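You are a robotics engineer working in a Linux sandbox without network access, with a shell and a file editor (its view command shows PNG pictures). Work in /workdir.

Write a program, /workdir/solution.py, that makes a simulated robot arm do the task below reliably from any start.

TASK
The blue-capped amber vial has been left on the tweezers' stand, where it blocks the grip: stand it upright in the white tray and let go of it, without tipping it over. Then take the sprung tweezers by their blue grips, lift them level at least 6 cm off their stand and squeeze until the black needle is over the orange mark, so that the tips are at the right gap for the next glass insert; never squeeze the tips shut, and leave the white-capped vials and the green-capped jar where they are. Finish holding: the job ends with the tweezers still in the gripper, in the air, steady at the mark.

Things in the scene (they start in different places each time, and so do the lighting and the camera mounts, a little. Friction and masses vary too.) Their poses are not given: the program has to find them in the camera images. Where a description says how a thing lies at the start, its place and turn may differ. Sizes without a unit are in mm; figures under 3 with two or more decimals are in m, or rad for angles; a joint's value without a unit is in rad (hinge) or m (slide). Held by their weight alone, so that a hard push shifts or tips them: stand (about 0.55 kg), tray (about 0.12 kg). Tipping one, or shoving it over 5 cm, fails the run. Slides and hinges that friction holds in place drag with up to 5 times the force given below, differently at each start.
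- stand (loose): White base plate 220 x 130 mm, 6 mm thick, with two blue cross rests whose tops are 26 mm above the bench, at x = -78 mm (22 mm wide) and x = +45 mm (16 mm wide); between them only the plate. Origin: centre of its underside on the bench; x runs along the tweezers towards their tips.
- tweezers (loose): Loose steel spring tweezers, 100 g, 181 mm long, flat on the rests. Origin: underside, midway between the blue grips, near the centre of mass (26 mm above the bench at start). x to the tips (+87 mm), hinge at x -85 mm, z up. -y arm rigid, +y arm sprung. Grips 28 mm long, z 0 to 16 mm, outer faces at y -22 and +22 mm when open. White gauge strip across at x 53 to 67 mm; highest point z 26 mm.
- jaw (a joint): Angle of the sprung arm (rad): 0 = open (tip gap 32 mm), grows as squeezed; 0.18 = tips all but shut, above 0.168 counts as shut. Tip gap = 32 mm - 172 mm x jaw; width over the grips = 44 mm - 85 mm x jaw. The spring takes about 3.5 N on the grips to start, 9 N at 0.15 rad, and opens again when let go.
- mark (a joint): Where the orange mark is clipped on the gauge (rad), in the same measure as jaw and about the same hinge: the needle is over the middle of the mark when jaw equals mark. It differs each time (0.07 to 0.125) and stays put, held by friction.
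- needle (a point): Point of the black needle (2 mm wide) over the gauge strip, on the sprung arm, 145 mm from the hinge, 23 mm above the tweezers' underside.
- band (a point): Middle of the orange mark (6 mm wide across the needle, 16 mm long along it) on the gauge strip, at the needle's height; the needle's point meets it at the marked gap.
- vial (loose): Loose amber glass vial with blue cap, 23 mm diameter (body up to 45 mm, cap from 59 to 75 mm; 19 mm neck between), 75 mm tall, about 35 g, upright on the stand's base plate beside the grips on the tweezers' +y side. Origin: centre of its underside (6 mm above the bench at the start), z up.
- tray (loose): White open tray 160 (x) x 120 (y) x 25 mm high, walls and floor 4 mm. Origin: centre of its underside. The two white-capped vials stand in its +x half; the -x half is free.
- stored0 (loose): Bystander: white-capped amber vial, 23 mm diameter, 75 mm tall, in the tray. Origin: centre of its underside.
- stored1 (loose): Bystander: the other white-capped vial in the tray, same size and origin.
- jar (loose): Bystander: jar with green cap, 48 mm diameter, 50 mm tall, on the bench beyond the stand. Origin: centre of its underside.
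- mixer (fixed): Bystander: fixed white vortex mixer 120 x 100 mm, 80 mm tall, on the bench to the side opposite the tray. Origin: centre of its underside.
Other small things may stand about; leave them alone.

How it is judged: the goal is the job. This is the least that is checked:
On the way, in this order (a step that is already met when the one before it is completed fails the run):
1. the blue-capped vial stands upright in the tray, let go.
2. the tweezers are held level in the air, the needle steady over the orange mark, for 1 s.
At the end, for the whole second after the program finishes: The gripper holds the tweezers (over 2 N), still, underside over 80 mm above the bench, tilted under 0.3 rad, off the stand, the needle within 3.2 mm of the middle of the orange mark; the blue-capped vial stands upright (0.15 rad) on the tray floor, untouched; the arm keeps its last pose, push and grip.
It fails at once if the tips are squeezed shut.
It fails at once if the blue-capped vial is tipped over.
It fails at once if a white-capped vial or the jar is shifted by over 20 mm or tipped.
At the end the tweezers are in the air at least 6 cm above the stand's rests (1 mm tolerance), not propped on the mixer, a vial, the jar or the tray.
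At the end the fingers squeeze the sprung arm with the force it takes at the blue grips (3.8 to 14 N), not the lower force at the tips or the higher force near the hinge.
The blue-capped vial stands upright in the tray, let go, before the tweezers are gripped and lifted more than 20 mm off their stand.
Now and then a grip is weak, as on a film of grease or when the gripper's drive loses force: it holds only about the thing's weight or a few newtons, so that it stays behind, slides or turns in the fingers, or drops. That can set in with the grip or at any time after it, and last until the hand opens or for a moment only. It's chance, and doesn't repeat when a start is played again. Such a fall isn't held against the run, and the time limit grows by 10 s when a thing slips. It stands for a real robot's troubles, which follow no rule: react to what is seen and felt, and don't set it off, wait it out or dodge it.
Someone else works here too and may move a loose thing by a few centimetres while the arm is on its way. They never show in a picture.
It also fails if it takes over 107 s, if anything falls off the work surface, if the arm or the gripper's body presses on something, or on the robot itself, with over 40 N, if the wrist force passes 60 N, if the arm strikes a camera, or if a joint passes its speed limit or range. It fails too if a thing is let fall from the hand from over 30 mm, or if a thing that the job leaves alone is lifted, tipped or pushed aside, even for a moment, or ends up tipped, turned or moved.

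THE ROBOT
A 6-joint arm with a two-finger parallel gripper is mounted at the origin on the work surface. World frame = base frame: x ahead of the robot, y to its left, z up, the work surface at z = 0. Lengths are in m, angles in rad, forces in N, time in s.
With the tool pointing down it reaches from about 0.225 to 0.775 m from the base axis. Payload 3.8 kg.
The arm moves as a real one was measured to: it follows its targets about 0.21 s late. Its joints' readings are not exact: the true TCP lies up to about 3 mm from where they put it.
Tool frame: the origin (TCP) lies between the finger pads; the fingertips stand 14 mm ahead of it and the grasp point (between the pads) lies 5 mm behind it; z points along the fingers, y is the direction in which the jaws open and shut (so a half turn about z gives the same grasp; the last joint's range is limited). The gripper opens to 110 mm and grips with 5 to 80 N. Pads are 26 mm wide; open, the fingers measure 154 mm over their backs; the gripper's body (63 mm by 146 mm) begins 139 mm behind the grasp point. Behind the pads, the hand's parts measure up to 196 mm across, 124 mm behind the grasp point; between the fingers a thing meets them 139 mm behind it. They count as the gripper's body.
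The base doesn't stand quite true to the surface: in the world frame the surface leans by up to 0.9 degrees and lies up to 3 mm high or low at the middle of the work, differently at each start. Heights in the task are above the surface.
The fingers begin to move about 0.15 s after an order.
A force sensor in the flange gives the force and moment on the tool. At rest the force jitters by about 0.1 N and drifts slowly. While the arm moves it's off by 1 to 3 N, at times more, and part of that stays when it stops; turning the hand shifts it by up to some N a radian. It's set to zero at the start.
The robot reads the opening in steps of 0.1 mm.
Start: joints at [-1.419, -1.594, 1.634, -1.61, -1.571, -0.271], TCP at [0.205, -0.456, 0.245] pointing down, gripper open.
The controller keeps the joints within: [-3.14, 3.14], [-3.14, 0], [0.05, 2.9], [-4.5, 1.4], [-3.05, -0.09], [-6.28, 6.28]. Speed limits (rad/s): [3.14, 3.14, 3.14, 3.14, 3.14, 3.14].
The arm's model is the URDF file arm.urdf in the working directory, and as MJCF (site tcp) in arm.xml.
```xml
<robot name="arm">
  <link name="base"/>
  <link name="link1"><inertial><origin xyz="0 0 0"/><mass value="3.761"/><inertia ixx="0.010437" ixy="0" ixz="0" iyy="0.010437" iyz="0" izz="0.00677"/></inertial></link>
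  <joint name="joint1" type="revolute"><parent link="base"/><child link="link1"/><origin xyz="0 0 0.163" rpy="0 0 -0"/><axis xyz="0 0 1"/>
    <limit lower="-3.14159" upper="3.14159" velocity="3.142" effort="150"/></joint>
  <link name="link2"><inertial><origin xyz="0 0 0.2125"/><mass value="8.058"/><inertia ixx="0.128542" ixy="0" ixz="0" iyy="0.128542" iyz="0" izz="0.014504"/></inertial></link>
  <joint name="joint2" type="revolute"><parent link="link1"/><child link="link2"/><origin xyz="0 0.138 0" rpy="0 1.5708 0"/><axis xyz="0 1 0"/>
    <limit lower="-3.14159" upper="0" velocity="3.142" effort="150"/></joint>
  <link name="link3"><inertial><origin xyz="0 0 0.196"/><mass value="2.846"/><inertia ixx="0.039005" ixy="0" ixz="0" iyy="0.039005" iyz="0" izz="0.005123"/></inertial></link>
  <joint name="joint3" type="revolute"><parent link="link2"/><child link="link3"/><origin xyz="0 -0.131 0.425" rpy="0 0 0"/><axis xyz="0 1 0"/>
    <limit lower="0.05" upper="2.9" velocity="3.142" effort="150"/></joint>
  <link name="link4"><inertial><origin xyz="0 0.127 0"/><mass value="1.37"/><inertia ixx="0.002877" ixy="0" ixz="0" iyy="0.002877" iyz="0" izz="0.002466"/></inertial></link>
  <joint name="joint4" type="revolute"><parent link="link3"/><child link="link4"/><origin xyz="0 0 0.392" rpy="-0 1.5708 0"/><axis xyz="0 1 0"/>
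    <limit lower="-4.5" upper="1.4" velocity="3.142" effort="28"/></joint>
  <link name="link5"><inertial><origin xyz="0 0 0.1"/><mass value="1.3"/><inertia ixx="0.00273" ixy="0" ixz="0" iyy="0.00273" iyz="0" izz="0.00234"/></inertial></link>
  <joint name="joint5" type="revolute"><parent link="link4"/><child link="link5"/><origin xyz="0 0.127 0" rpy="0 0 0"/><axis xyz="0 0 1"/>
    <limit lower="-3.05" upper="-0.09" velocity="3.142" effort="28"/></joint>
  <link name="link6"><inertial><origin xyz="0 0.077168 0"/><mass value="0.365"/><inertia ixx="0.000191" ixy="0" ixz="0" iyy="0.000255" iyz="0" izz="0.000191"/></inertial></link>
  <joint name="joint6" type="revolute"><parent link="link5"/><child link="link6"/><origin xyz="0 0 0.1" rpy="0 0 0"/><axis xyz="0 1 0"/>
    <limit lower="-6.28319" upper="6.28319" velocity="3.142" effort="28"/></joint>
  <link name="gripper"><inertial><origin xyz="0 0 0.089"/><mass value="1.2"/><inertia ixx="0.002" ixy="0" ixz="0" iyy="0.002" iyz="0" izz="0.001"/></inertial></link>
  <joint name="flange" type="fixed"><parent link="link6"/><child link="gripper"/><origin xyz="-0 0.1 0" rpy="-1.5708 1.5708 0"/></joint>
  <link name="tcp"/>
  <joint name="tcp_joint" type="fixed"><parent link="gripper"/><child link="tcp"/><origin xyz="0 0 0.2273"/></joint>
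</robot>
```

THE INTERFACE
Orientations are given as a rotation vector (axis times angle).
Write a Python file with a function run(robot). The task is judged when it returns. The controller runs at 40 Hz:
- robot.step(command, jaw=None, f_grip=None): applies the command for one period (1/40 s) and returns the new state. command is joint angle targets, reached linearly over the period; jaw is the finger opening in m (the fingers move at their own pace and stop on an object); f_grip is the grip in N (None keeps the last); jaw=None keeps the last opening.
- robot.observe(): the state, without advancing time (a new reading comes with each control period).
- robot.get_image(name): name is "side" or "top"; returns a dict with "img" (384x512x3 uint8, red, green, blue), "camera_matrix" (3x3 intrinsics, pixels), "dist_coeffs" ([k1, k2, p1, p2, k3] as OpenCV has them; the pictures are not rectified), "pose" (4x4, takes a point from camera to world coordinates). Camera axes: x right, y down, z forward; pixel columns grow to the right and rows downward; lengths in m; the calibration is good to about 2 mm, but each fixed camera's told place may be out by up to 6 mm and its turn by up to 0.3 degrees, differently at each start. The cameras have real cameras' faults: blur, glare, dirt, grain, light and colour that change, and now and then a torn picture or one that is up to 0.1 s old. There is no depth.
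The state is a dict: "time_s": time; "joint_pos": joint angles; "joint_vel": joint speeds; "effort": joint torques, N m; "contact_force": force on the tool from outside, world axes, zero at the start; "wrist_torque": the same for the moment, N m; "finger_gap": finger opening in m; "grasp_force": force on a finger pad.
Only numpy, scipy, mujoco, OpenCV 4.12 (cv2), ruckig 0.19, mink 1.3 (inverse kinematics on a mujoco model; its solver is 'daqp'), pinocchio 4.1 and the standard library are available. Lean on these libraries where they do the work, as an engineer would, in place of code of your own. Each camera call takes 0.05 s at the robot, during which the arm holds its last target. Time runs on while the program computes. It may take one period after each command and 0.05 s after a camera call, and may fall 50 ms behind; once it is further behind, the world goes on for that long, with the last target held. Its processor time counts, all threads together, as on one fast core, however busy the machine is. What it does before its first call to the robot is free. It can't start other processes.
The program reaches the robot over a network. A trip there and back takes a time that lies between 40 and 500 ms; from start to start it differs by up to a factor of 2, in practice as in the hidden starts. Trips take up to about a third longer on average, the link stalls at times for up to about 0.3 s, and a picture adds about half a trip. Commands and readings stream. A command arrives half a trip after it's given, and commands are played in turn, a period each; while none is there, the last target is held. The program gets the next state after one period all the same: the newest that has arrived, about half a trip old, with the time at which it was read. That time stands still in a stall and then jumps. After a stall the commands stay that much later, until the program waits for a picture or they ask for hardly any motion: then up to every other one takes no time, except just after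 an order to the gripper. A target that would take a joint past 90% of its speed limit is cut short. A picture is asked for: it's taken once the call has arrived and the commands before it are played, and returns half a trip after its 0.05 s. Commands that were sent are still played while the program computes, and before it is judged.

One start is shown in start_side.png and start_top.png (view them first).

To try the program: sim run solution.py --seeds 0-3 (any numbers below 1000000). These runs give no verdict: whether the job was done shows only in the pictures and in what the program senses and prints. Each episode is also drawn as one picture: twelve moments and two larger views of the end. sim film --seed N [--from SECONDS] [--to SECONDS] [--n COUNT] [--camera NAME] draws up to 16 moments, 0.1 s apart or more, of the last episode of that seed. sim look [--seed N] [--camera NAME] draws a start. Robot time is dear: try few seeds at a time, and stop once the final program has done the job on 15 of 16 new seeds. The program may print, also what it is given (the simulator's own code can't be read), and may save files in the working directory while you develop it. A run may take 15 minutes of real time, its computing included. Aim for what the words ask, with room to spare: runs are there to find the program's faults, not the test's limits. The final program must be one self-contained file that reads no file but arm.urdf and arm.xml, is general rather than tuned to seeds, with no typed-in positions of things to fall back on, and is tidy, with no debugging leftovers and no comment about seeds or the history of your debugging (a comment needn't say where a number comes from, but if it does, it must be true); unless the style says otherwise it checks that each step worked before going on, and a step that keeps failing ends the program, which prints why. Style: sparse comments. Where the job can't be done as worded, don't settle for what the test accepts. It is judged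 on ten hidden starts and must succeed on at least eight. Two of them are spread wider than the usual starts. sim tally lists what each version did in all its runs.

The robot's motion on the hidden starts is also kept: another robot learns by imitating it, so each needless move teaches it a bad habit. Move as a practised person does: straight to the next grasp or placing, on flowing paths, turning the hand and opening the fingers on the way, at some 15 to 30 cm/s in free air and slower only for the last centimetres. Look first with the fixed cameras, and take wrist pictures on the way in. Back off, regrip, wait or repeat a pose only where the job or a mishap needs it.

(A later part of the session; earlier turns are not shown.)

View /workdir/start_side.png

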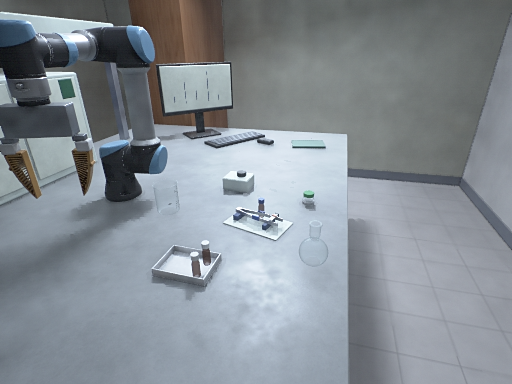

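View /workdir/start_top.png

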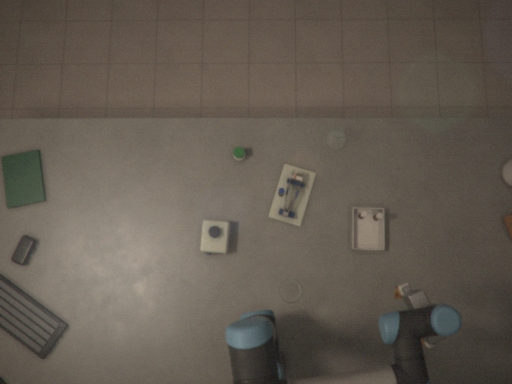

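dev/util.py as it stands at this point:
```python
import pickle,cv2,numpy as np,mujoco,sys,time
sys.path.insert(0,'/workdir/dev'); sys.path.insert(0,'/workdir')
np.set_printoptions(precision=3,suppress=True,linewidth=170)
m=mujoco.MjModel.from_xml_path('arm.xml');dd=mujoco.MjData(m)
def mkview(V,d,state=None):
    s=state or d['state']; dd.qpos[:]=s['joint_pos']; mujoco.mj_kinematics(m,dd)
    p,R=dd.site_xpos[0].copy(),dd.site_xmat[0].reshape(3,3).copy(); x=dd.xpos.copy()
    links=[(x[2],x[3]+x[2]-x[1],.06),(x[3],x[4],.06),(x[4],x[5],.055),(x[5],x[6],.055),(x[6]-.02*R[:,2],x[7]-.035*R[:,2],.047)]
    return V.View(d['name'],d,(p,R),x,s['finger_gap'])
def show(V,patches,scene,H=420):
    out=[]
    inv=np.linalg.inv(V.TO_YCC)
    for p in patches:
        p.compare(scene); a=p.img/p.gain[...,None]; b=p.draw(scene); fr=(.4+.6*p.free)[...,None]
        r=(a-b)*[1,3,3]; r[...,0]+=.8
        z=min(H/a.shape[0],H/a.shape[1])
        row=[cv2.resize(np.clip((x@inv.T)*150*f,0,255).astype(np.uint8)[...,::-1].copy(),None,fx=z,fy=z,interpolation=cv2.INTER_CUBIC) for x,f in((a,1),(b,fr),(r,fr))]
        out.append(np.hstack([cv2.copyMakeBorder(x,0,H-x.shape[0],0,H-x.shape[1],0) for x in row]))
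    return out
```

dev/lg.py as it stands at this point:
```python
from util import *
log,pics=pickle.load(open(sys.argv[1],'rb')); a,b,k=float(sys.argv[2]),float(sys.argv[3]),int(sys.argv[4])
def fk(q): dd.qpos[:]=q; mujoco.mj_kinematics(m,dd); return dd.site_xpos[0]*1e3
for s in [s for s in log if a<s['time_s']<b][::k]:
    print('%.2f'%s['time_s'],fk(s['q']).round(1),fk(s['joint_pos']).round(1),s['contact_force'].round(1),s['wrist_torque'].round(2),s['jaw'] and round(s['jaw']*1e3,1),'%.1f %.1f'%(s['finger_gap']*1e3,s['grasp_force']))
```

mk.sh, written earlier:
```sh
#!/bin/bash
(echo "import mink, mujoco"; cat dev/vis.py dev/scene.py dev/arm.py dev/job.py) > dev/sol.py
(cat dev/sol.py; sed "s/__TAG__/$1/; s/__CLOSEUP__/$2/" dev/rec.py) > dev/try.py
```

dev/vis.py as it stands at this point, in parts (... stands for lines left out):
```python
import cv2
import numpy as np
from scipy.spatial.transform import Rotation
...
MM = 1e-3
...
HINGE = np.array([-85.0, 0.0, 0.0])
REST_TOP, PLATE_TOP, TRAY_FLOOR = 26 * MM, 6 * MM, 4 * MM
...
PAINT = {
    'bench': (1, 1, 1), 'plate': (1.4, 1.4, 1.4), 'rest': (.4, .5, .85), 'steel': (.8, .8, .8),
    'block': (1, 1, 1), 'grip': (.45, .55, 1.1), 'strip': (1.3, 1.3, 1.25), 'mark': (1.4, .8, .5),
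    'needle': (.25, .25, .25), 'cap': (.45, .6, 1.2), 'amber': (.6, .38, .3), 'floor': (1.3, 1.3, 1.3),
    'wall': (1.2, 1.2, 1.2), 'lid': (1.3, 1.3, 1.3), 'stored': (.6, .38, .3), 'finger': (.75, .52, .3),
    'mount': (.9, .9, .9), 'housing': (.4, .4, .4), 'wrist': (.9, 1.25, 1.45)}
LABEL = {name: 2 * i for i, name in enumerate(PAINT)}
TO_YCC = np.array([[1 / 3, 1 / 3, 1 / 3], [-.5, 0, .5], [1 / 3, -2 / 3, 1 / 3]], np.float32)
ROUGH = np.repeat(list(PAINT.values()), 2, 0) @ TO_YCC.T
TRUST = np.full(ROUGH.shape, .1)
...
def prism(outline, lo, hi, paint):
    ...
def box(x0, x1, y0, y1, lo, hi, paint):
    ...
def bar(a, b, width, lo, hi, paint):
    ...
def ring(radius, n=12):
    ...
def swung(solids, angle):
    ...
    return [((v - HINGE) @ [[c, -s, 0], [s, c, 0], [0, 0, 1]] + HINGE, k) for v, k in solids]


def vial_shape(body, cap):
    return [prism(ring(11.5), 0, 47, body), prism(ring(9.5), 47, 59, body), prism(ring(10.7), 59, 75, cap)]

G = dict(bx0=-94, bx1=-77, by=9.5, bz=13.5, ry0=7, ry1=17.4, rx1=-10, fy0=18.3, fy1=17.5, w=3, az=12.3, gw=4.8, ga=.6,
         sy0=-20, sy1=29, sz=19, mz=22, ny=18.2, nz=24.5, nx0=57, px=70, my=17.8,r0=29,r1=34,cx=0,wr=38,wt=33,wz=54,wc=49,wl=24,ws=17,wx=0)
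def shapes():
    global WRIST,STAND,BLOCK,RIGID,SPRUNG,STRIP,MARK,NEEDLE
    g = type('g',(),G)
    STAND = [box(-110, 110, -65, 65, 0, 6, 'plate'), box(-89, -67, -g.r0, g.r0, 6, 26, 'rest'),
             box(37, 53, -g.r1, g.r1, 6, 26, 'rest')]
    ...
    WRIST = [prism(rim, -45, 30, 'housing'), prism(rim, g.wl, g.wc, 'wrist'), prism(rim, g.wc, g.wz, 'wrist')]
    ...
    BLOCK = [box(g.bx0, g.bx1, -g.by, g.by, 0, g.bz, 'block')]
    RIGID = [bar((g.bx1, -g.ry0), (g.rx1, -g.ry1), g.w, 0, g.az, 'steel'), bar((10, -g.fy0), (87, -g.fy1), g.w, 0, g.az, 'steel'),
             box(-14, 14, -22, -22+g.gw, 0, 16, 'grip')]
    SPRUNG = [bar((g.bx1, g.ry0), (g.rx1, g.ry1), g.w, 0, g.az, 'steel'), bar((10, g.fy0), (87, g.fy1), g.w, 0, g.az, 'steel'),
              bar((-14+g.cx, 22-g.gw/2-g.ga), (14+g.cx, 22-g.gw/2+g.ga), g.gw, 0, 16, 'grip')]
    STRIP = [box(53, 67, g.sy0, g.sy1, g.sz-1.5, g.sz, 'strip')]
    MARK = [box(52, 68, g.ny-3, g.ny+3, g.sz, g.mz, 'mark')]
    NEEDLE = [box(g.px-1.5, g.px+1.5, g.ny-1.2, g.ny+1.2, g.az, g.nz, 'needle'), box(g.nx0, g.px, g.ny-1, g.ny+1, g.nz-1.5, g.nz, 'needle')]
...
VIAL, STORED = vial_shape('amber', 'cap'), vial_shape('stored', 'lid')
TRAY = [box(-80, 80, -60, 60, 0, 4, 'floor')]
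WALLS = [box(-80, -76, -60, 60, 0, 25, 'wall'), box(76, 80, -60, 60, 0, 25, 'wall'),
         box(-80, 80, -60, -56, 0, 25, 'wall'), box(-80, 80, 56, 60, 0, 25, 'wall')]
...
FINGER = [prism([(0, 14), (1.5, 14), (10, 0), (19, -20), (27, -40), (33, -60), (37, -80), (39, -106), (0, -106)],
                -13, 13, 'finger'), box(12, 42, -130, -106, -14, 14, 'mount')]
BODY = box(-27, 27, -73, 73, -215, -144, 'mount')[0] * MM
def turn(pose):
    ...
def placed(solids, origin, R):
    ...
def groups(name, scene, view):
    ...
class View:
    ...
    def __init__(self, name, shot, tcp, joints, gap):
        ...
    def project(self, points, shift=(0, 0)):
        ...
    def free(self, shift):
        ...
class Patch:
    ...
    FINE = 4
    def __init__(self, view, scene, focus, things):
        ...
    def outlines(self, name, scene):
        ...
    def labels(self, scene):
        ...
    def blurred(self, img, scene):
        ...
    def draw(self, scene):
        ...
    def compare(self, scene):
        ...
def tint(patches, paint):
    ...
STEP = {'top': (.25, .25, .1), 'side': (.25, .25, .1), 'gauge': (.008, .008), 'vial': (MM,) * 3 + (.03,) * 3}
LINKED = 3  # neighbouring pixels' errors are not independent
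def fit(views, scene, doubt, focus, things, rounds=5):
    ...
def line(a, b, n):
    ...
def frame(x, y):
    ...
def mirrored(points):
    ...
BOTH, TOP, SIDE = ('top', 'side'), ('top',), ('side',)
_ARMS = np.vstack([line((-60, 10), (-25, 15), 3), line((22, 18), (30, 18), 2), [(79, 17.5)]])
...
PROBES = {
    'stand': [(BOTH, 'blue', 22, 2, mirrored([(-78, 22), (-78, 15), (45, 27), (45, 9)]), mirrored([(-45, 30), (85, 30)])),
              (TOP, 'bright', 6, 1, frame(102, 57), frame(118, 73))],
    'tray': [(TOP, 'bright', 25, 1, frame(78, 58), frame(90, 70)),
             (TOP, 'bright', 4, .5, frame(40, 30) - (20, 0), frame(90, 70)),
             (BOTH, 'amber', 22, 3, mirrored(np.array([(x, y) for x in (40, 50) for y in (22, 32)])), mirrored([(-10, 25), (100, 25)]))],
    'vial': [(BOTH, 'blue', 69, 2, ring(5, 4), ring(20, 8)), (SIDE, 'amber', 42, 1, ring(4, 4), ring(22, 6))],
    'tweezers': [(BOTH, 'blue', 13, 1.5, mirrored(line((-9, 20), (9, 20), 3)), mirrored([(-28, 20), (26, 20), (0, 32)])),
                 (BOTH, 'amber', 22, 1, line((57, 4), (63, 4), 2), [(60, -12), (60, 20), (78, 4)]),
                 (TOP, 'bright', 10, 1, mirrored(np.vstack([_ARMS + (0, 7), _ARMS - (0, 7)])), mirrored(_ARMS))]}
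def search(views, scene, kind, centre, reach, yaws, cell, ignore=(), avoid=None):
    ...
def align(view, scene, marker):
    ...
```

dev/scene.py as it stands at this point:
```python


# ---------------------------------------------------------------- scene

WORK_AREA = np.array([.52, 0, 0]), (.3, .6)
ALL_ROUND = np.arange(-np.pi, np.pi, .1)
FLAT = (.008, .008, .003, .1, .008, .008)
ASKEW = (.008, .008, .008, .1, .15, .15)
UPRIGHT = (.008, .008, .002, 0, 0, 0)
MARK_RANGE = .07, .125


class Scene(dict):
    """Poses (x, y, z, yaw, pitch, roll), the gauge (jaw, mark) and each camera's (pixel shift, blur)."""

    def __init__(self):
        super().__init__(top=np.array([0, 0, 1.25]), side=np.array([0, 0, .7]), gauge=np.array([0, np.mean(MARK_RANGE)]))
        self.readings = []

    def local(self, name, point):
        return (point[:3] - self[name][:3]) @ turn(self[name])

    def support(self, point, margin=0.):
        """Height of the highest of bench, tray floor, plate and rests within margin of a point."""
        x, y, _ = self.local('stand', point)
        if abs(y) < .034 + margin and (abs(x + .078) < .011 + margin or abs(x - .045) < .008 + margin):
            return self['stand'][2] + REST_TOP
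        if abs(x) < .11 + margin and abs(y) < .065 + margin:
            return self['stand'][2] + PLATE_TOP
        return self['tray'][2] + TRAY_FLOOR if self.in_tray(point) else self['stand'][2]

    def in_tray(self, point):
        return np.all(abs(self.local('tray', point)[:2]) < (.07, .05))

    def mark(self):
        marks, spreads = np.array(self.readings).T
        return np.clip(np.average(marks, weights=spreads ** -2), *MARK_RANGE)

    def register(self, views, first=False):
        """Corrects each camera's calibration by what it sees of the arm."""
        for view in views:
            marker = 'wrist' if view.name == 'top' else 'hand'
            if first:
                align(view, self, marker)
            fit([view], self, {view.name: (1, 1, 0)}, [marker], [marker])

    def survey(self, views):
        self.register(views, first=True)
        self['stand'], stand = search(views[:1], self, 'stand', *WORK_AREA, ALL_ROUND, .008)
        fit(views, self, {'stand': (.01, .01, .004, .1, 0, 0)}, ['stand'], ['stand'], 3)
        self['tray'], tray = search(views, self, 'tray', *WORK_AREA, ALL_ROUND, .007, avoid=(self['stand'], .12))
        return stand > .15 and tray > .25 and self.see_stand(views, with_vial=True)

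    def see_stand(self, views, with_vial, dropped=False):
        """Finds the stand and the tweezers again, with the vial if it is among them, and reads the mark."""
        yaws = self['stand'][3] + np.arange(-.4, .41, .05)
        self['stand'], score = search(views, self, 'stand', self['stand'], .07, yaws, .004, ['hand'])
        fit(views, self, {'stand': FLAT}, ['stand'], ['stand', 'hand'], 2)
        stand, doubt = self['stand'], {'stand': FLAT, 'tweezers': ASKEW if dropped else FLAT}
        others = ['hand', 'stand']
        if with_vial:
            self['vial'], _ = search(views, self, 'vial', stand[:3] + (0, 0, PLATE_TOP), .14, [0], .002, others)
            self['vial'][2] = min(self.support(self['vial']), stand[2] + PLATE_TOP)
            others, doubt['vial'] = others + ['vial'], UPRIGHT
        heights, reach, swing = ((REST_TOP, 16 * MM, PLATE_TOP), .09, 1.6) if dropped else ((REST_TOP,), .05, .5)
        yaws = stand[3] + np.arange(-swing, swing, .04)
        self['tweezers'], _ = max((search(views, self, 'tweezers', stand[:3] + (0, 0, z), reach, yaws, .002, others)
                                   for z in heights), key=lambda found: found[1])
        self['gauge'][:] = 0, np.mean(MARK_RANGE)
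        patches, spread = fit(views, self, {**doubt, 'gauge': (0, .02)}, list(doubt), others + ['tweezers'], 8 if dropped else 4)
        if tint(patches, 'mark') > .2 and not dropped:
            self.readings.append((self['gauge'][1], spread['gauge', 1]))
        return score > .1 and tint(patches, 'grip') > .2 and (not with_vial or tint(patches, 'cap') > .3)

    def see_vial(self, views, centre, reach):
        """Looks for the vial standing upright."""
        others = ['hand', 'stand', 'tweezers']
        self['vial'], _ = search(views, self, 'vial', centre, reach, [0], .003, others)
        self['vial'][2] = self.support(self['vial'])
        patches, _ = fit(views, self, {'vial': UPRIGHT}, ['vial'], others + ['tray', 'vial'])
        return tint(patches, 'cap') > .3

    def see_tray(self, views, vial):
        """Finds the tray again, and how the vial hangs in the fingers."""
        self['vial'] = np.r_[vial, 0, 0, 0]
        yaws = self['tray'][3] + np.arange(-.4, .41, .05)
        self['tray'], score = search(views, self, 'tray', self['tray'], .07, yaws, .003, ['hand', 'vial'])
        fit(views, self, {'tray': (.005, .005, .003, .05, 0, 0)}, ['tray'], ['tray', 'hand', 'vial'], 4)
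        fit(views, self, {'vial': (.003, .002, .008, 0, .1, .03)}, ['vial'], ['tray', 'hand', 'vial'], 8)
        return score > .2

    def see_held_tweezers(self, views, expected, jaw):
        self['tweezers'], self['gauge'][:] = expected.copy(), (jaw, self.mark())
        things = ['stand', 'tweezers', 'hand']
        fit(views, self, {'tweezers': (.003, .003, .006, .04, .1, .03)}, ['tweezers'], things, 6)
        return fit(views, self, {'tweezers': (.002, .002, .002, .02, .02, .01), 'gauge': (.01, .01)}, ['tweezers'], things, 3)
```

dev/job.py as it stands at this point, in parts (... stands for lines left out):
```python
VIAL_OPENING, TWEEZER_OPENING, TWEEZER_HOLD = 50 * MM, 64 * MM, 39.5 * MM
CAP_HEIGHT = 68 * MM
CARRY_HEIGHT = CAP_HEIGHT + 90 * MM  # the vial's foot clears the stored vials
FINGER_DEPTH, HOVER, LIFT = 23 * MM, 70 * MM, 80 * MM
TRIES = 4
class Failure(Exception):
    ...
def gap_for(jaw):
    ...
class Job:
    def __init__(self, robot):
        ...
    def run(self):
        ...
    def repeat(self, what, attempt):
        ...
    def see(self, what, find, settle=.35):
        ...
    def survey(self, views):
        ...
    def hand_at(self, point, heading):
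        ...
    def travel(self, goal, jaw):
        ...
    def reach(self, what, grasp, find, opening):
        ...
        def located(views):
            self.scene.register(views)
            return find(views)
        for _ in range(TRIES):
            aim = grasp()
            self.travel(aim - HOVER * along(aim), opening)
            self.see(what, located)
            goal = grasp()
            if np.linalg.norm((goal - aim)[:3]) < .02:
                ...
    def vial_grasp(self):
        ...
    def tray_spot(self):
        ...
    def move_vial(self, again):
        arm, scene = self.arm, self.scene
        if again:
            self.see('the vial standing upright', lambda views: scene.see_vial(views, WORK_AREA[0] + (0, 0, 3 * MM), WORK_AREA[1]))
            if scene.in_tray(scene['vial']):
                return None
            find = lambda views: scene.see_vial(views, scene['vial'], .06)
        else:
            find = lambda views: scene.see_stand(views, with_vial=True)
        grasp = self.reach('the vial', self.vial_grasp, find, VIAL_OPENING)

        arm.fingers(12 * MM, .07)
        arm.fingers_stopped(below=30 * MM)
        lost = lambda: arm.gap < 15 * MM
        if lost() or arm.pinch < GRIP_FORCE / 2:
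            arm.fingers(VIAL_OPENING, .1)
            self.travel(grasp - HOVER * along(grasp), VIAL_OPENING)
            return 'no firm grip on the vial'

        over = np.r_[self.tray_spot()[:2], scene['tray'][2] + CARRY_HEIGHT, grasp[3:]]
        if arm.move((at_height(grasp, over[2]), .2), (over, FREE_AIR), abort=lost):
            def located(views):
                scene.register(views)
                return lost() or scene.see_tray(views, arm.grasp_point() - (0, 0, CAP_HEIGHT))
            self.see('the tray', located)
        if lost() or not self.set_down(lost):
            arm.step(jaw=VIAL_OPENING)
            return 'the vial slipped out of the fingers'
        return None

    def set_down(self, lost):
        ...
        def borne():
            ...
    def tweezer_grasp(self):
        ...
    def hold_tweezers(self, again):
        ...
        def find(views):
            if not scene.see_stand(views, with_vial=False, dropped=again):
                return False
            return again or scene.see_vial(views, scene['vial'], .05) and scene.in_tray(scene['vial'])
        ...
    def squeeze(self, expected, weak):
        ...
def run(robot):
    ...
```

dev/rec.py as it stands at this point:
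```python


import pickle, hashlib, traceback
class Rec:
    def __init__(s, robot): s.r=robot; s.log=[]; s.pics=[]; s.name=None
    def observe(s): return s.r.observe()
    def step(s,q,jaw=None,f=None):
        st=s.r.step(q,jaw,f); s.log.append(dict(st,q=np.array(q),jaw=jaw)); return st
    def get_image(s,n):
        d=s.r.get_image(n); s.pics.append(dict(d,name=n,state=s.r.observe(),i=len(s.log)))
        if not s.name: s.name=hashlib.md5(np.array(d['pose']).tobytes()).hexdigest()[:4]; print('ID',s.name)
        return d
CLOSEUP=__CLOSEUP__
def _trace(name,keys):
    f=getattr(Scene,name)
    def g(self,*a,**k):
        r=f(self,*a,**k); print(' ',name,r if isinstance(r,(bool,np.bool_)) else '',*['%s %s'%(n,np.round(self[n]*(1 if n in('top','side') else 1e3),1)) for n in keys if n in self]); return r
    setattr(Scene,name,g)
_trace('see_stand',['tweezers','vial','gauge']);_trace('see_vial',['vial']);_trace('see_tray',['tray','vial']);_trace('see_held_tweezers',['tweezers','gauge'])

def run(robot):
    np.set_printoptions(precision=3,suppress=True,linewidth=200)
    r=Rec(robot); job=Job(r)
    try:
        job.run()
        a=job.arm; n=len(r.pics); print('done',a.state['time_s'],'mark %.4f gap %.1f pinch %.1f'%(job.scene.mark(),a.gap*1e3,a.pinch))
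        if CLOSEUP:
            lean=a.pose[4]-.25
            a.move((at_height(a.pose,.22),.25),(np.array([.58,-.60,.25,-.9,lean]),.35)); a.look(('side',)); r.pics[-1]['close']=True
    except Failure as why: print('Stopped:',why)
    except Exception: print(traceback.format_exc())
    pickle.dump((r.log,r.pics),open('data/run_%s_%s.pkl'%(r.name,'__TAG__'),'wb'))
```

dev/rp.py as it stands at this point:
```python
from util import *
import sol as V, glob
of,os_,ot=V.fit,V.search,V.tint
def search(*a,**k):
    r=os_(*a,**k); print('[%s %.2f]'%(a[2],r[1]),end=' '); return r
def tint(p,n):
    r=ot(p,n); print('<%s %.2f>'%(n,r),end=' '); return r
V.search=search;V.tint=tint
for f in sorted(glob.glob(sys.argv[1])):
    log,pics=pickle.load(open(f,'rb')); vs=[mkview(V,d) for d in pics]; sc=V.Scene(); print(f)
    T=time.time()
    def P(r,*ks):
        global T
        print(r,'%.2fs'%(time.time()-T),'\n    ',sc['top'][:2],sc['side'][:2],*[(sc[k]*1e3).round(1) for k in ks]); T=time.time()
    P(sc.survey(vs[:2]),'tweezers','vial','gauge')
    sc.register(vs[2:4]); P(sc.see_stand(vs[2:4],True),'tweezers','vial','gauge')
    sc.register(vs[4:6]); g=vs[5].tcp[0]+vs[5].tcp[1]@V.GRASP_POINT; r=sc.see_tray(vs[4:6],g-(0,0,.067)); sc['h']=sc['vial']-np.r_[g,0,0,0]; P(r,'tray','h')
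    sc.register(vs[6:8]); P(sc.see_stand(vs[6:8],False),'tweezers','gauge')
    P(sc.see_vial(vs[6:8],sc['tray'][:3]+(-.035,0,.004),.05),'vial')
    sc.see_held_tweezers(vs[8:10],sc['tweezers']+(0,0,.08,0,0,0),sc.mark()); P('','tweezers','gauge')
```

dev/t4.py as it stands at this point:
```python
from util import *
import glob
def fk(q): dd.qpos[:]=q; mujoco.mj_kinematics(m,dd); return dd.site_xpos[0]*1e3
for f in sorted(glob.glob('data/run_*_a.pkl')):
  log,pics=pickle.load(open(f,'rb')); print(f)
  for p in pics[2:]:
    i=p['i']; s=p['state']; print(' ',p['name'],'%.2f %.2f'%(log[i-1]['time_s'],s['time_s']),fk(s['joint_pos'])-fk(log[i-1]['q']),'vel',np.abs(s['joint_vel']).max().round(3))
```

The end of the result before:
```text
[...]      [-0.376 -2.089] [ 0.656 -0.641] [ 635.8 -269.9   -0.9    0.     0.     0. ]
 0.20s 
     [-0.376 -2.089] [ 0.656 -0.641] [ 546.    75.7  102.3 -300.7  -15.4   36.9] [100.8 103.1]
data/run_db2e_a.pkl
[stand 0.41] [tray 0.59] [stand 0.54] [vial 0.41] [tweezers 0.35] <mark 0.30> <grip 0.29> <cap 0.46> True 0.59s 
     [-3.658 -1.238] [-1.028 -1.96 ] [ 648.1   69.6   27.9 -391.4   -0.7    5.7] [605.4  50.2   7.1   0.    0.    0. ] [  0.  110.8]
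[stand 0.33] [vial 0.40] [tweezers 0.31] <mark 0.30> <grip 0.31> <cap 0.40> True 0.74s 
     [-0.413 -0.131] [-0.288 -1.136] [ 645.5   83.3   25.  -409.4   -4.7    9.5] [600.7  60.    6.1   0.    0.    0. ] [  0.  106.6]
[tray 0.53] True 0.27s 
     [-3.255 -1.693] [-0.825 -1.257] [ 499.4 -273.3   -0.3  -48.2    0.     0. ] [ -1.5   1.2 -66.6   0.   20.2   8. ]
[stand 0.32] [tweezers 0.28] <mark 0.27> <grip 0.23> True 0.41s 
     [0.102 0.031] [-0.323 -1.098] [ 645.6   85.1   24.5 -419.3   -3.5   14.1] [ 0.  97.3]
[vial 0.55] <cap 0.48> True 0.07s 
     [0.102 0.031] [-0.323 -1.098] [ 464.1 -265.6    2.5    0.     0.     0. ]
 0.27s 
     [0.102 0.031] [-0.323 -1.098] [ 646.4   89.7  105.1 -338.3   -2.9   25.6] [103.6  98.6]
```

```bash
cd /workdir; cat > dev/t5.py <<'E'
from util import *
import vis as V
log,pics=pickle.load(open('data/explore1.pkl','rb'))
ims=[]
for d in pics:
  if d['name']=='side' and d['tag'] in('m1','vialhover','twdown','trayhover','near1','near2','near3','near0') and len(ims)<8:
    v=mkview(V,d); c=v.project(v.wrist[0]); h=int(.11*304/((v.wrist[0]-v.eye)@v.R[:,2])); im=cv2.getRectSubPix(d['img'],(2*h,2*h),tuple(np.round(c)+.5))[...,::-1]; o=np.round(c)+.5-(h-.5); z=440/(2*h)
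    im=cv2.resize(im,(440,440),interpolation=cv2.INTER_CUBIC)
    for P,_ in V.groups('wrist',{},v)[0][1][1:]:
        cv2.polylines(im,[cv2.convexHull(((v.project(P)-o+.5)*z).astype(np.int32))],True,(0,255,0))
    ims.append(im)
cv2.imwrite('/tmp/a.png',np.vstack([np.hstack(ims[:4]),np.hstack(ims[4:8])]))
E
python dev/t5.py; for r in 8817 cccb db2e; do echo $r; python dev/lg.py data/run_${r}_a.pkl 16.5 20.1 1 | awk '{g=$(NF-1); if (g<56 && g>42) print}' | cut -c1-150; done
```

View /tmp/a.png

```text
8817
17.21 [542.8  34.   31.6] [542.7  34.   31.8] [-0.3  6.2  2. ] [ 0.04  1.06 -0.08] None 54.7 0.0
17.23 [542.8  34.   31.6] [542.7  34.   31.8] [-0.1  5.9  2.2] [ 0.04  1.07 -0.08] None 53.4 0.0
17.26 [542.8  34.   31.6] [542.7  34.   31.7] [-0.3  5.9  2.1] [ 0.11  1.07 -0.05] None 52.2 0.1
17.28 [542.8  34.   31.6] [542.7  34.   31.7] [0.1 6.1 2.3] [ 0.1   1.05 -0.06] None 51.1 0.1
17.30 [542.8  34.   31.6] [542.7  34.   31.7] [-0.3  6.1  2.1] [ 0.08  1.06 -0.07] None 50.2 0.1
17.32 [542.8  34.   31.6] [542.7  34.   31.7] [-0.2  6.3  2. ] [ 0.15  1.02 -0.04] None 48.9 0.2
17.36 [542.8  34.   31.6] [542.7  34.   31.7] [0.1 6.  2.2] [ 0.11  1.04 -0.03] None 47.3 0.1
17.38 [542.8  34.   31.6] [542.8  34.   31.7] [-0.   6.3  1.9] [ 0.1   1.05 -0.06] None 46.2 0.1
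17.40 [542.8  34.   31.6] [542.8  34.   31.7] [-0.   6.   2.2] [ 0.11  1.05 -0.04] None 45.3 0.1
17.42 [542.8  34.   31.6] [542.8  34.   31.7] [-0.1  5.8  2.2] [ 0.01  1.01 -0.07] None 44.5 2.4
17.44 [542.8  34.   31.6] [542.8  34.   31.7] [-0.   5.8  2.3] [ 0.06  1.03 -0.07] None 43.5 3.8
cccb
19.40 [544.2  71.7  28.4] [544.1  71.7  28.5] [0.  1.4 0.6] [0.33 0.94 0.01] None 55.9 0.0
19.43 [544.2  71.7  28.4] [544.1  71.7  28.5] [-0.   1.5  0.5] [0.34 0.95 0.01] None 55.6 0.0
19.46 [544.2  71.7  28.4] [544.1  71.7  28.5] [0.2 1.5 0.4] [0.32 0.95 0.01] None 55.6 0.0
19.48 [544.2  71.7  28.4] [544.1  71.7  28.4] [0.1 1.5 0.5] [ 0.33  0.95 -0.  ] None 55.2 0.0
19.50 [544.2  71.7  28.4] [544.2  71.7  28.4] [0.1 1.5 0.4] [0.35 0.95 0.02] None 54.4 0.0
19.52 [544.2  71.7  28.4] [544.2  71.7  28.4] [0.1 1.6 0.5] [0.33 0.95 0.01] None 53.4 0.0
19.55 [544.2  71.7  28.4] [544.2  71.7  28.4] [-0.1  1.5  0.4] [0.34 0.95 0.01] None 52.4 0.0
19.57 [544.2  71.7  28.4] [544.2  71.7  28.4] [-0.2  1.7  0.3] [0.35 0.96 0.03] None 51.2 0.0
19.60 [544.2  71.7  28.4] [544.2  71.7  28.4] [-0.2  1.6  0.5] [0.34 0.94 0.03] None 50.1 0.0
19.62 [544.2  71.7  28.4] [544.2  71.7  28.4] [-0.3  1.5  0.2] [0.32 0.95 0.  ] None 48.9 0.1
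19.66 [544.2  71.7  28.4] [544.2  71.6  28.4] [-0.1  1.6  0.4] [0.32 0.95 0.03] None 47.3 0.0
19.68 [544.2  71.7  28.4] [544.2  71.6  28.4] [-0.3  1.4  0.5] [ 0.31  0.96 -0.01] None 46.2 0.0
19.70 [544.2  71.7  28.4] [544.2  71.6  28.4] [-0.3  1.6  0.5] [0.32 0.95 0.04] None 45.3 0.6
19.73 [544.2  71.7  28.4] [544.2  71.6  28.4] [-0.2  1.3  0.7] [0.32 0.91 0.01] None 44.1 3.8
19.75 [544.2  71.7  28.4] [544.2  71.6  28.4] [-0.1  1.5  0.6] [0.31 0.91 0.01] None 42.8 4.2
db2e
18.75 [645.   84.9  31.9] [644.9  84.9  32.1] [-5.1 -0.9 -2.7] [ 0.44  1.16 -0.08] None 55.5 0.0
18.77 [645.   84.9  31.9] [644.9  84.9  32.1] [-5.2 -0.8 -2.7] [ 0.46  1.17 -0.06] None 54.4 0.0
18.80 [645.   84.9  31.9] [645.   84.9  32.1] [-5.1 -0.8 -2.9] [ 0.45  1.16 -0.06] None 53.5 0.0
18.82 [645.   84.9  31.9] [645.   84.9  32. ] [-5.  -0.8 -2.7] [ 0.45  1.18 -0.05] None 52.4 0.0
18.84 [645.   84.9  31.9] [645.   84.9  32. ] [-5.2 -0.8 -2.9] [ 0.45  1.16 -0.06] None 51.6 0.0
18.86 [645.   84.9  31.9] [645.   84.9  32. ] [-5.  -0.7 -2.5] [ 0.43  1.19 -0.06] None 51.0 0.0
18.88 [645.   84.9  31.9] [645.   84.9  32. ] [-4.8 -1.  -2.5] [ 0.43  1.17 -0.07] None 49.8 0.0
18.91 [645.   84.9  31.9] [645.   84.9  32. ] [-4.8 -1.  -2.6] [ 0.44  1.17 -0.07] None 48.6 0.0
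18.95 [645.   84.9  31.9] [645.   84.9  32. ] [-4.9 -1.3 -2.9] [ 0.38  1.2  -0.11] None 46.4 0.0
18.98 [645.   84.9  31.9] [645.   84.9  32. ] [-5.1 -0.9 -2.7] [ 0.47  1.15 -0.04] None 45.3 0.6
18.98 [645.   84.9  31.9] [645.   84.9  32. ] [-5.1 -0.9 -2.7] [ 0.47  1.15 -0.04] None 45.3 0.6
18.99 [645.   84.9  31.9] [645.   84.9  32. ] [-5.1 -1.2 -2.7] [ 0.43  1.2  -0.06] None 44.5 2.5
19.02 [645.   84.9  31.9] [645.   84.9  32. ] [-4.8 -1.4 -2.7] [ 0.4   1.13 -0.06] None 43.3 4.0
```

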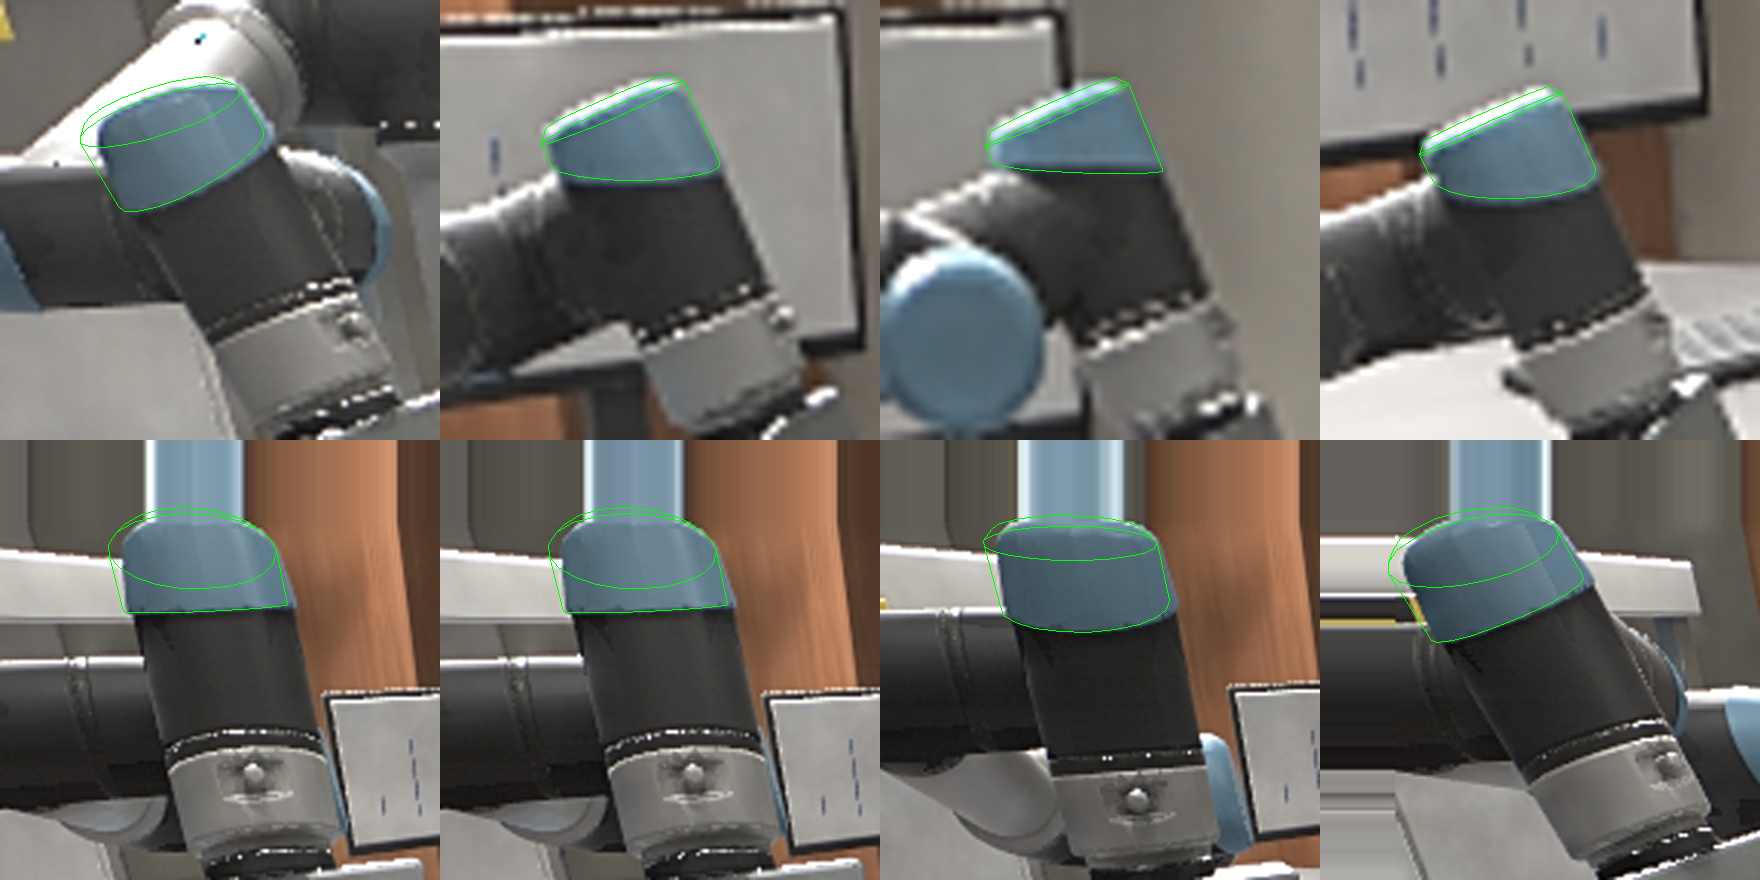

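```bash
cd /workdir; python - <<'E'
s=open('dev/vis.py').read()
s=s.replace("ws=17,wx=0","ws=17,wx=0,wy=3").replace("(g.wx,0)","(g.wx,g.wy)")
open('dev/vis.py','w').write(s)
s=open('dev/scene.py').read()
i=s.index("    def register("); j=s.index("    def see_vial(")
s=s[:i]+'''    def register(self, views):
        """Corrects each camera's calibration by what it sees of the arm."""
        for view in views:
            marker = 'wrist' if view.name == 'top' else 'hand'
            if not self.registered:
                align(view, self, marker)
            fit([view], self, {view.name: (1, 1, 0)}, [marker], [marker])
        self.registered = True

    def survey(self, views):
        self['stand'], stand = search(views[:1], self, 'stand', *WORK_AREA, ALL_ROUND, .008)
        fit(views, self, {'stand': (.01, .01, .002, .1, 0, 0), **shifts(1.3)}, ['stand'], ['stand'], 5)
        self['tray'], tray = search(views, self, 'tray', *WORK_AREA, ALL_ROUND, .007, avoid=(self['stand'], .12))
        self.seek_vial(views, self['stand'][:3] + (0, 0, PLATE_TOP), .14, ['stand'])
        self.seek_tweezers(views, ['stand', 'vial'])
        patches = self.read_gauge(views, {'vial': UPRIGHT, 'tweezers': FLAT}, ['stand', 'vial', 'tweezers'])
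        return stand > .15 and tray > .25 and tint(patches, 'cap') > .25

    def see_stand(self, views):
        """Finds the stand again; the tweezers are taken to have gone along with it."""
        before, tweezers = self['stand'][3], self.local('stand', self['tweezers'])
        self['stand'], score = search(views, self, 'stand', self['stand'], .07, before + np.arange(-.4, .41, .05), .004, ['hand'])
        fit(views, self, {'stand': FLAT}, ['stand'], ['stand', 'hand'], 3)
        self['tweezers'][:3] = self['stand'][:3] + turn(self['stand']) @ tweezers
        self['tweezers'][3] += self['stand'][3] - before
        return score > .1

    def seek_vial(self, views, centre, reach, others):
        self['vial'], _ = search(views, self, 'vial', centre, reach, [0], .002 if np.max(reach) < .2 else .004, others)
        self['vial'][2] = min(self.support(self['vial']), self['stand'][2] + PLATE_TOP)

    def seek_tweezers(self, views, others, dropped=False):
        stand = self['stand']
        heights, reach, swing = ((REST_TOP, 16 * MM, PLATE_TOP), .09, 1.6) if dropped else ((REST_TOP,), .05, .5)
        yaws = stand[3] + np.arange(-swing, swing, .04)
        self['tweezers'], _ = max((search(views, self, 'tweezers', stand[:3] + (0, 0, z), reach, yaws, .002, others)
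                                   for z in heights), key=lambda found: found[1])

    def read_gauge(self, views, doubt, things):
        self['gauge'][:] = 0, np.mean(MARK_RANGE)
        patches, spread = fit(views, self, {**doubt, 'stand': FLAT, 'gauge': (0, .02), **shifts(.4)}, things, things)
        if tint(patches, 'mark') > .15:
            self.readings.append((self['gauge'][1], spread['gauge', 1]))
        return patches

    def see_vial_on_stand(self, views):
        if not self.see_stand(views):
            return False
        self.seek_vial(views, self['stand'][:3] + (0, 0, PLATE_TOP), .14, ['hand', 'stand', 'tweezers'])
        patches, _ = fit(views, self, {'vial': UPRIGHT, 'stand': FLAT, **shifts(.4)}, ['vial', 'hand', 'stand'], ['hand', 'stand', 'tweezers', 'vial'], 4)
        return tint(patches, 'cap') > .25

    def see_tweezers(self, views, dropped):
        if not self.see_stand(views):
            return False
        self.seek_tweezers(views, ['hand', 'stand'], dropped)
        if dropped:
            fit(views, self, {'tweezers': ASKEW}, ['tweezers'], ['hand', 'stand', 'tweezers'], 6)
        return tint(self.read_gauge(views, {'tweezers': FLAT}, ['hand', 'stand', 'tweezers']), 'grip') > .15

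'''+s[j:]
s=s.replace("""        self['vial'], _ = search(views, self, 'vial', centre, reach, [0], .003, others)
        self['vial'][2] = self.support(self['vial'])
""","""        self.seek_vial(views, centre, reach, others)
""").replace("return tint(patches, 'cap') > .3","return tint(patches, 'cap') > .25")
s=s.replace("self.readings = []","self.readings, self.registered = [], False")
s=s.replace("""class Scene(dict)""","""def shifts(spread):
    return {name: (spread, spread, 0) for name in BOTH}


class Scene(dict)""")
open('dev/scene.py','w').write(s)
s=open('dev/job.py').read()
s=s.replace("find = lambda views: scene.see_stand(views, with_vial=True)","find = scene.see_vial_on_stand")
s=s.replace("scene.see_stand(views, with_vial=False, dropped=again)","scene.see_tweezers(views, dropped=again)").replace("[:3]) < .02:","[:3]) < .025:")
open('dev/job.py','w').write(s)
s=open('dev/rec.py').read()
s=s.replace("_trace('see_stand',['tweezers','vial','gauge'])","_trace('survey',['tweezers','vial','tray','gauge']);_trace('see_vial_on_stand',['vial','stand','top','side']);_trace('see_tweezers',['tweezers','gauge','top','side'])")
open('dev/rec.py','w').write(s)
s=open('dev/rp.py').read()
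s=s.replace("sc.see_stand(vs[2:4],True)","sc.see_vial_on_stand(vs[2:4])").replace("sc.see_stand(vs[6:8],False)","sc.see_tweezers(vs[6:8],False)")
open('dev/rp.py','w').write(s)
E
dev/mk.sh b True; export OMP_NUM_THREADS=1 OPENBLAS_NUM_THREADS=1; python dev/rp.py 'data/run_*_a.pkl' && sim run dev/try.py --seeds 3-8
```

```text
data/run_8817_a.pkl
[stand 0.57] [tray 0.74] [vial 0.53] [tweezers 0.31] <mark 0.70> <cap 0.89> True 0.70s 
     [-0.009  1.079] [-0.105  0.374] [538.7  46.5  21.8  67.9  14.8   4.5] [540.1  88.8   2.5   0.    0.    0. ] [ 0.  99.6]
[stand 0.51] [vial 0.53] <cap 0.67> True 0.43s 
     [-2.598  2.585] [-0.447 -0.404] [546.8  36.3  19.   61.   14.8   4.5] [544.6  78.8  -0.    0.    0.    0. ] [ 0.  99.6]
[tray 0.66] True 0.28s 
     [-1.409  2.856] [0.569 0.223] [561.3 395.8  -4.7 -17.3   0.    0. ] [ -3.3  -1.7 -63.7   0.   68.4  25.7]
[stand 0.29] [tweezers 0.23] <mark 0.35> <grip 0.35> True 0.62s 
     [-3.462  2.459] [ 0.077 -0.017] [542.8  33.9  20.9  47.9  -0.3  15.4] [ 0.  91.7]
[vial 0.52] <cap 0.49> True 0.07s 
     [-3.462  2.459] [ 0.077 -0.017] [529.1 388.2   0.8   0.    0.    0. ]
 0.25s 
     [-3.462  2.459] [ 0.077 -0.017] [540.7  35.9 103.4  69.3   7.6  42.1] [90.  98.4]
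data/run_cccb_a.pkl
[stand 0.59] [tray 0.65] [vial 0.57] [tweezers 0.38] <mark 0.52> <cap 0.72> True 0.75s 
     [-0.419 -0.872] [-0.271  0.038] [ 548.7   67.9   26.1 -354.3   -8.     9.3] [553.4 109.3   6.3   0.    0.    0. ] [  0.  107.3]
[stand 0.56] [vial 0.61] <cap 0.56> True 0.47s 
     [ 1.093 -1.689] [ 0.472 -0.347] [ 544.5   75.    25.7 -350.2   -8.     9.3] [549.5 114.5   4.    0.    0.    0. ] [  0.  107.3]
[tray 0.50] True 0.28s 
     [-2.933 -1.298] [ 0.853 -0.687] [ 667.3 -273.6   -1.8   41.6    0.     0. ] [ -0.7   0.2 -65.2   0.  -15.4   0.1]
[stand 0.47] [tweezers 0.34] <mark 0.53> <grip 0.40> True 0.66s 
     [ 0.529 -2.058] [ 0.577 -0.608] [ 544.    72.4   21.4 -363.4   -3.8    9.2] [  0.  104.3]
[vial 0.61] <cap 0.72> True 0.07s 
     [ 0.529 -2.058] [ 0.577 -0.608] [ 635.3 -266.7   -2.9    0.     0.     0. ]
 0.27s 
     [ 0.529 -2.058] [ 0.577 -0.608] [ 545.1   77.8  101.4 -279.3   -6.3   31.1] [101.2 101.3]
data/run_db2e_a.pkl
[stand 0.39] [tray 0.64] [vial 0.43] [tweezers 0.37] <mark 0.31> <cap 0.47> True 0.76s 
     [ 0.267 -0.094] [-1.65  -1.071] [ 649.5   84.6   25.4 -394.7    2.     9.9] [605.2  63.    5.6   0.    0.    0. ] [  0.  107.8]
[stand 0.32] [vial 0.39] <cap 0.39> True 0.48s 
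     [ 0.331 -0.744] [-0.473 -1.113] [ 647.9   84.8   24.7 -390.8    2.     9.9] [600.5  62.9   5.2   0.    0.    0. ] [  0.  107.8]
[tray 0.57] True 0.25s 
     [-2.515 -0.976] [-0.835 -1.254] [ 498.3 -269.9   -0.1  -62.7    0.     0. ] [ -0.8  -0.1 -65.8   0.   20.1   2.2]
[stand 0.31] [tweezers 0.26] <mark 0.28> <grip 0.25> True 0.69s 
     [ 0.455 -1.117] [-0.37  -1.211] [ 644.6   86.2   23.9 -405.5   -0.6    9.6] [  0.  104.6]
[vial 0.60] <cap 0.51> True 0.06s 
     [ 0.455 -1.117] [-0.37  -1.211] [ 462.6 -263.6    0.4    0.     0.     0. ]
 0.27s 
     [ 0.455 -1.117] [-0.37  -1.211] [ 645.3   91.2  104.1 -353.2   -6.2   18.1] [105.2  96.2]
seed 3: ran (27.22 s, 0.55 s of it while the program computed)
  peaks (forces smoothed over 0.04 s; joint_speed as a share of its limit): {'wrist_N': 10.21, 'joint_speed': 0.4}
  printed:
    ID cf54
      survey True tweezers [559.4  31.5  23.1 -87.3   0.3  19.9] vial [573.6  72.8   3.8   0.    0.    0. ] tray [618.  343.    0.   58.4   0.    0. ] gauge [  0.  103.2]
      see_vial_on_stand True vial [572.1  70.2   0.7   0.    0.    0. ] stand [566.   28.4  -6.8 -34.9 -10.   -6.8] top [2.  0.3 1.2] side [0.5 0.7 0.7]
      see_tray True tray [609.3 341.5  -4.6  91.4   0.    0. ] vial [583.5 342.4  91.6   0.   -6.5 -22.3]
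      see_tweezers True tweezers [ 558.6   28.9   20.4 -100.8   -7.4   21.8] gauge [  0.  106.4] top [1.9 0.2 1.2] side [0.6 0.6 0.7]
      see_vial True vial [574.8 337.5  -1.1   0.    0.    0. ]
      see_held_tweezers  tweezers [558.2  33.2  98.5 -39.1 -30.2  53.9] gauge [ 98.6 104.6]
    done 22.2833 mark 0.1048 gap 34.2 pinch 7.4
seed 4: ran (28.7 s, 0.63 s of it while the program computed)
  peaks (forces smoothed over 0.04 s; joint_speed as a share of its limit): {'wrist_N': 6.06, 'joint_speed': 0.41}
  printed:
    ID 55f6
      survey True tweezers [ 608.1   -3.3   23.3 -699.1   -9.6   -1.8] vial [640.4  27.2   3.3   0.    0.    0. ] tray [576.  371.    0.  -41.6   0.    0. ] gauge [ 0.  96.1]
      see_vial_on_stand True vial [644.8  27.5   3.5   0.    0.    0. ] stand [ 611.8   -0.2   -4.5 -657.9   -4.2    3. ] top [1.3 2.3 1.2] side [-1.8 -1.   0.7]
      see_tray True tray [578.3 376.5  -3.4 -48.8   0.    0. ] vial [541.  373.   93.9   0.   -3.8   3.2]
      see_tweezers True tweezers [ 611.1   -4.7   25.1 -688.9   -3.2    3.8] gauge [ 0.  98.3] top [0.6 1.7 1.2] side [-1.2 -0.7  0.7]
      see_vial True vial [546.9 380.1   1.5   0.    0.    0. ]
      see_held_tweezers  tweezers [ 613.3   -0.3  102.5 -670.2  -24.1   24.2] gauge [87.5 89.4]
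    done 23.75 mark 0.0971 gap 34.8 pinch 6.9
seed 5: ran (30.67 s, 0.68 s of it while the program computed)
  peaks (forces smoothed over 0.04 s; joint_speed as a share of its limit): {'wrist_N': 14.11, 'joint_speed': 0.47}
  printed:
    ID 62b2
      survey True tweezers [ 508.   -54.6   22.8 -266.1    2.5   23.7] vial [514.   -9.5   3.8   0.    0.    0. ] tray [ 534.  -357.     0.    58.4    0.     0. ] gauge [ 0.  85.7]
      see_vial_on_stand True vial [513.9  -6.9   1.8   0.    0.    0. ] stand [ 514.9  -52.    -5.7 -223.    -2.9   16.6] top [0.1 1.  1.2] side [-1.4 -1.5  0.7]
      see_tray True tray [ 535.1 -367.2   -1.6   62.     0.     0. ] vial [ 497.1 -357.9   92.8    0.     7.8   -0.3]
      see_tweezers True tweezers [ 508.   -51.    20.8 -284.7   -5.     4.4] gauge [ 0.  78.7] top [0.4 1.  1.2] side [-1.4 -1.4  0.7]
      see_vial True vial [ 499.2 -370.5   -3.9    0.     0.     0. ]
      see_held_tweezers  tweezers [ 507.8  -46.9   99.9 -232.   -10.6    2.5] gauge [79.1 82.4]
    done 25.625 mark 0.0827 gap 36.1 pinch 6.6
seed 6: ran (32.94 s, 0.71 s of it while the program computed)
  peaks (forces smoothed over 0.04 s; joint_speed as a share of its limit): {'wrist_N': 2.38, 'joint_speed': 0.52}
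  printed:
    ID fdc6
      survey True tweezers [ 501.    74.3   27.1 -305.6    1.     8.9] vial [478.4 120.8   6.6   0.    0.    0. ] tray [ 590.  -224.     0.    58.4    0.     0. ] gauge [  0.  113.8]
      see_vial_on_stand True vial [481.6 125.4   8.3   0.    0.    0. ] stand [ 497.7   81.1   -0.1 -292.4    4.8   -1.2] top [2.5 1.5 1.2] side [ 0.2 -0.5  0.7]
      see_tray True tray [ 595.9 -224.9    0.    49.3    0.     0. ] vial [ 553.  -227.2   91.9    0.    28.9   -6.6]
      see_tweezers True tweezers [ 503.5   79.    26.4 -328.3    3.5    4.2] gauge [  0.  104.3] top [2.2 0.8 1.2] side [ 0.4 -0.7  0.7]
      see_vial True vial [ 560.7 -223.2    3.4    0.     0.     0. ]
      see_held_tweezers  tweezers [ 505.6   85.2  102.9 -275.9  -25.2   48.4] gauge [110.2 100.8]
    done 27.4667 mark 0.1103 gap 33.7 pinch 7.6
seed 7: ran (26.82 s, 0.57 s of it while the program computed)
  peaks (forces smoothed over 0.04 s; joint_speed as a share of its limit): {'wrist_N': 11.56, 'joint_speed': 0.44}
  printed:
    ID 01f4
      survey True tweezers [483.8 136.7  25.  -35.6  -0.3   2.7] vial [497.2 175.6   5.1   0.    0.    0. ] tray [597.  336.    0.  -41.6   0.    0. ] gauge [ 0.  76.2]
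      see_vial_on_stand True vial [499.  178.9   5.8   0.    0.    0. ] stand [488.8 137.3  -0.4 -69.8   2.7  -1. ] top [2.3 0.3 1.2] side [-1.6 -0.6  0.7]
      see_tray True tray [602.4 336.1  -0.4  50.5   0.    0. ] vial [563.2 337.   92.    0.  -12.4  -1.3]
      see_tweezers True tweezers [486.6 136.1  25.6 -30.3   2.5   5.8] gauge [ 0.  76.8] top [1.2 0.3 1.2] side [-1.5 -0.8  0.7]
      see_vial True vial [567.8 334.3   4.6   0.    0.    0. ]
      see_held_tweezers  tweezers [485.9 139.9 102.9 -23.7 -15.9  14.9] gauge [67.4 67.4]
    done 21.475 mark 0.0765 gap 36.6 pinch 6.1
seed 8: ran (27.31 s, 0.58 s of it while the program computed)
  peaks (forces smoothed over 0.04 s; joint_speed as a share of its limit): {'wrist_N': 9.13, 'joint_speed': 0.39}
  printed:
    ID 618b
      survey True tweezers [583.8 138.8  22.8  60.1  -2.6   3. ] vial [565.  180.2   5.1   0.    0.    0. ] tray [618.  343.    0.  -41.6   0.    0. ] gauge [ 0.  85.4]
      see_vial_on_stand True vial [564.3 184.5   3.4   0.    0.    0. ] stand [577.  144.1  -2.6  71.9   5.8  -6.7] top [2.5 0.2 1.2] side [-0.9  0.3  0.7]
      see_tray True tray [622.5 352.7  -3.2 -26.7   0.    0. ] vial [581.8 342.   93.8   0.   15.2  31.4]
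      see_tweezers True tweezers [583.3 139.5  20.6  73.2  -6.6   8.3] gauge [ 0.  88.5] top [1.3 0.1 1.2] side [-0.7  0.2  0.7]
      see_vial True vial [590.8 354.8   0.5   0.    0.    0. ]
      see_held_tweezers  tweezers [583.4 143.6 103.8  80.  -26.5  45.2] gauge [76.9 79.8]
    done 22.0417 mark 0.0865 gap 35.7 pinch 6.5
seed 3 drawn, picture: /workdir/pics/film_12_3.png
seed 4 drawn, picture: /workdir/pics/film_12_4.png
seed 5 drawn, picture: /workdir/pics/film_12_5.png
seed 6 drawn, picture: /workdir/pics/film_12_6.png
seed 7 drawn, picture: /workdir/pics/film_12_7.png
seed 8 drawn, picture: /workdir/pics/film_12_8.png
6 run
```

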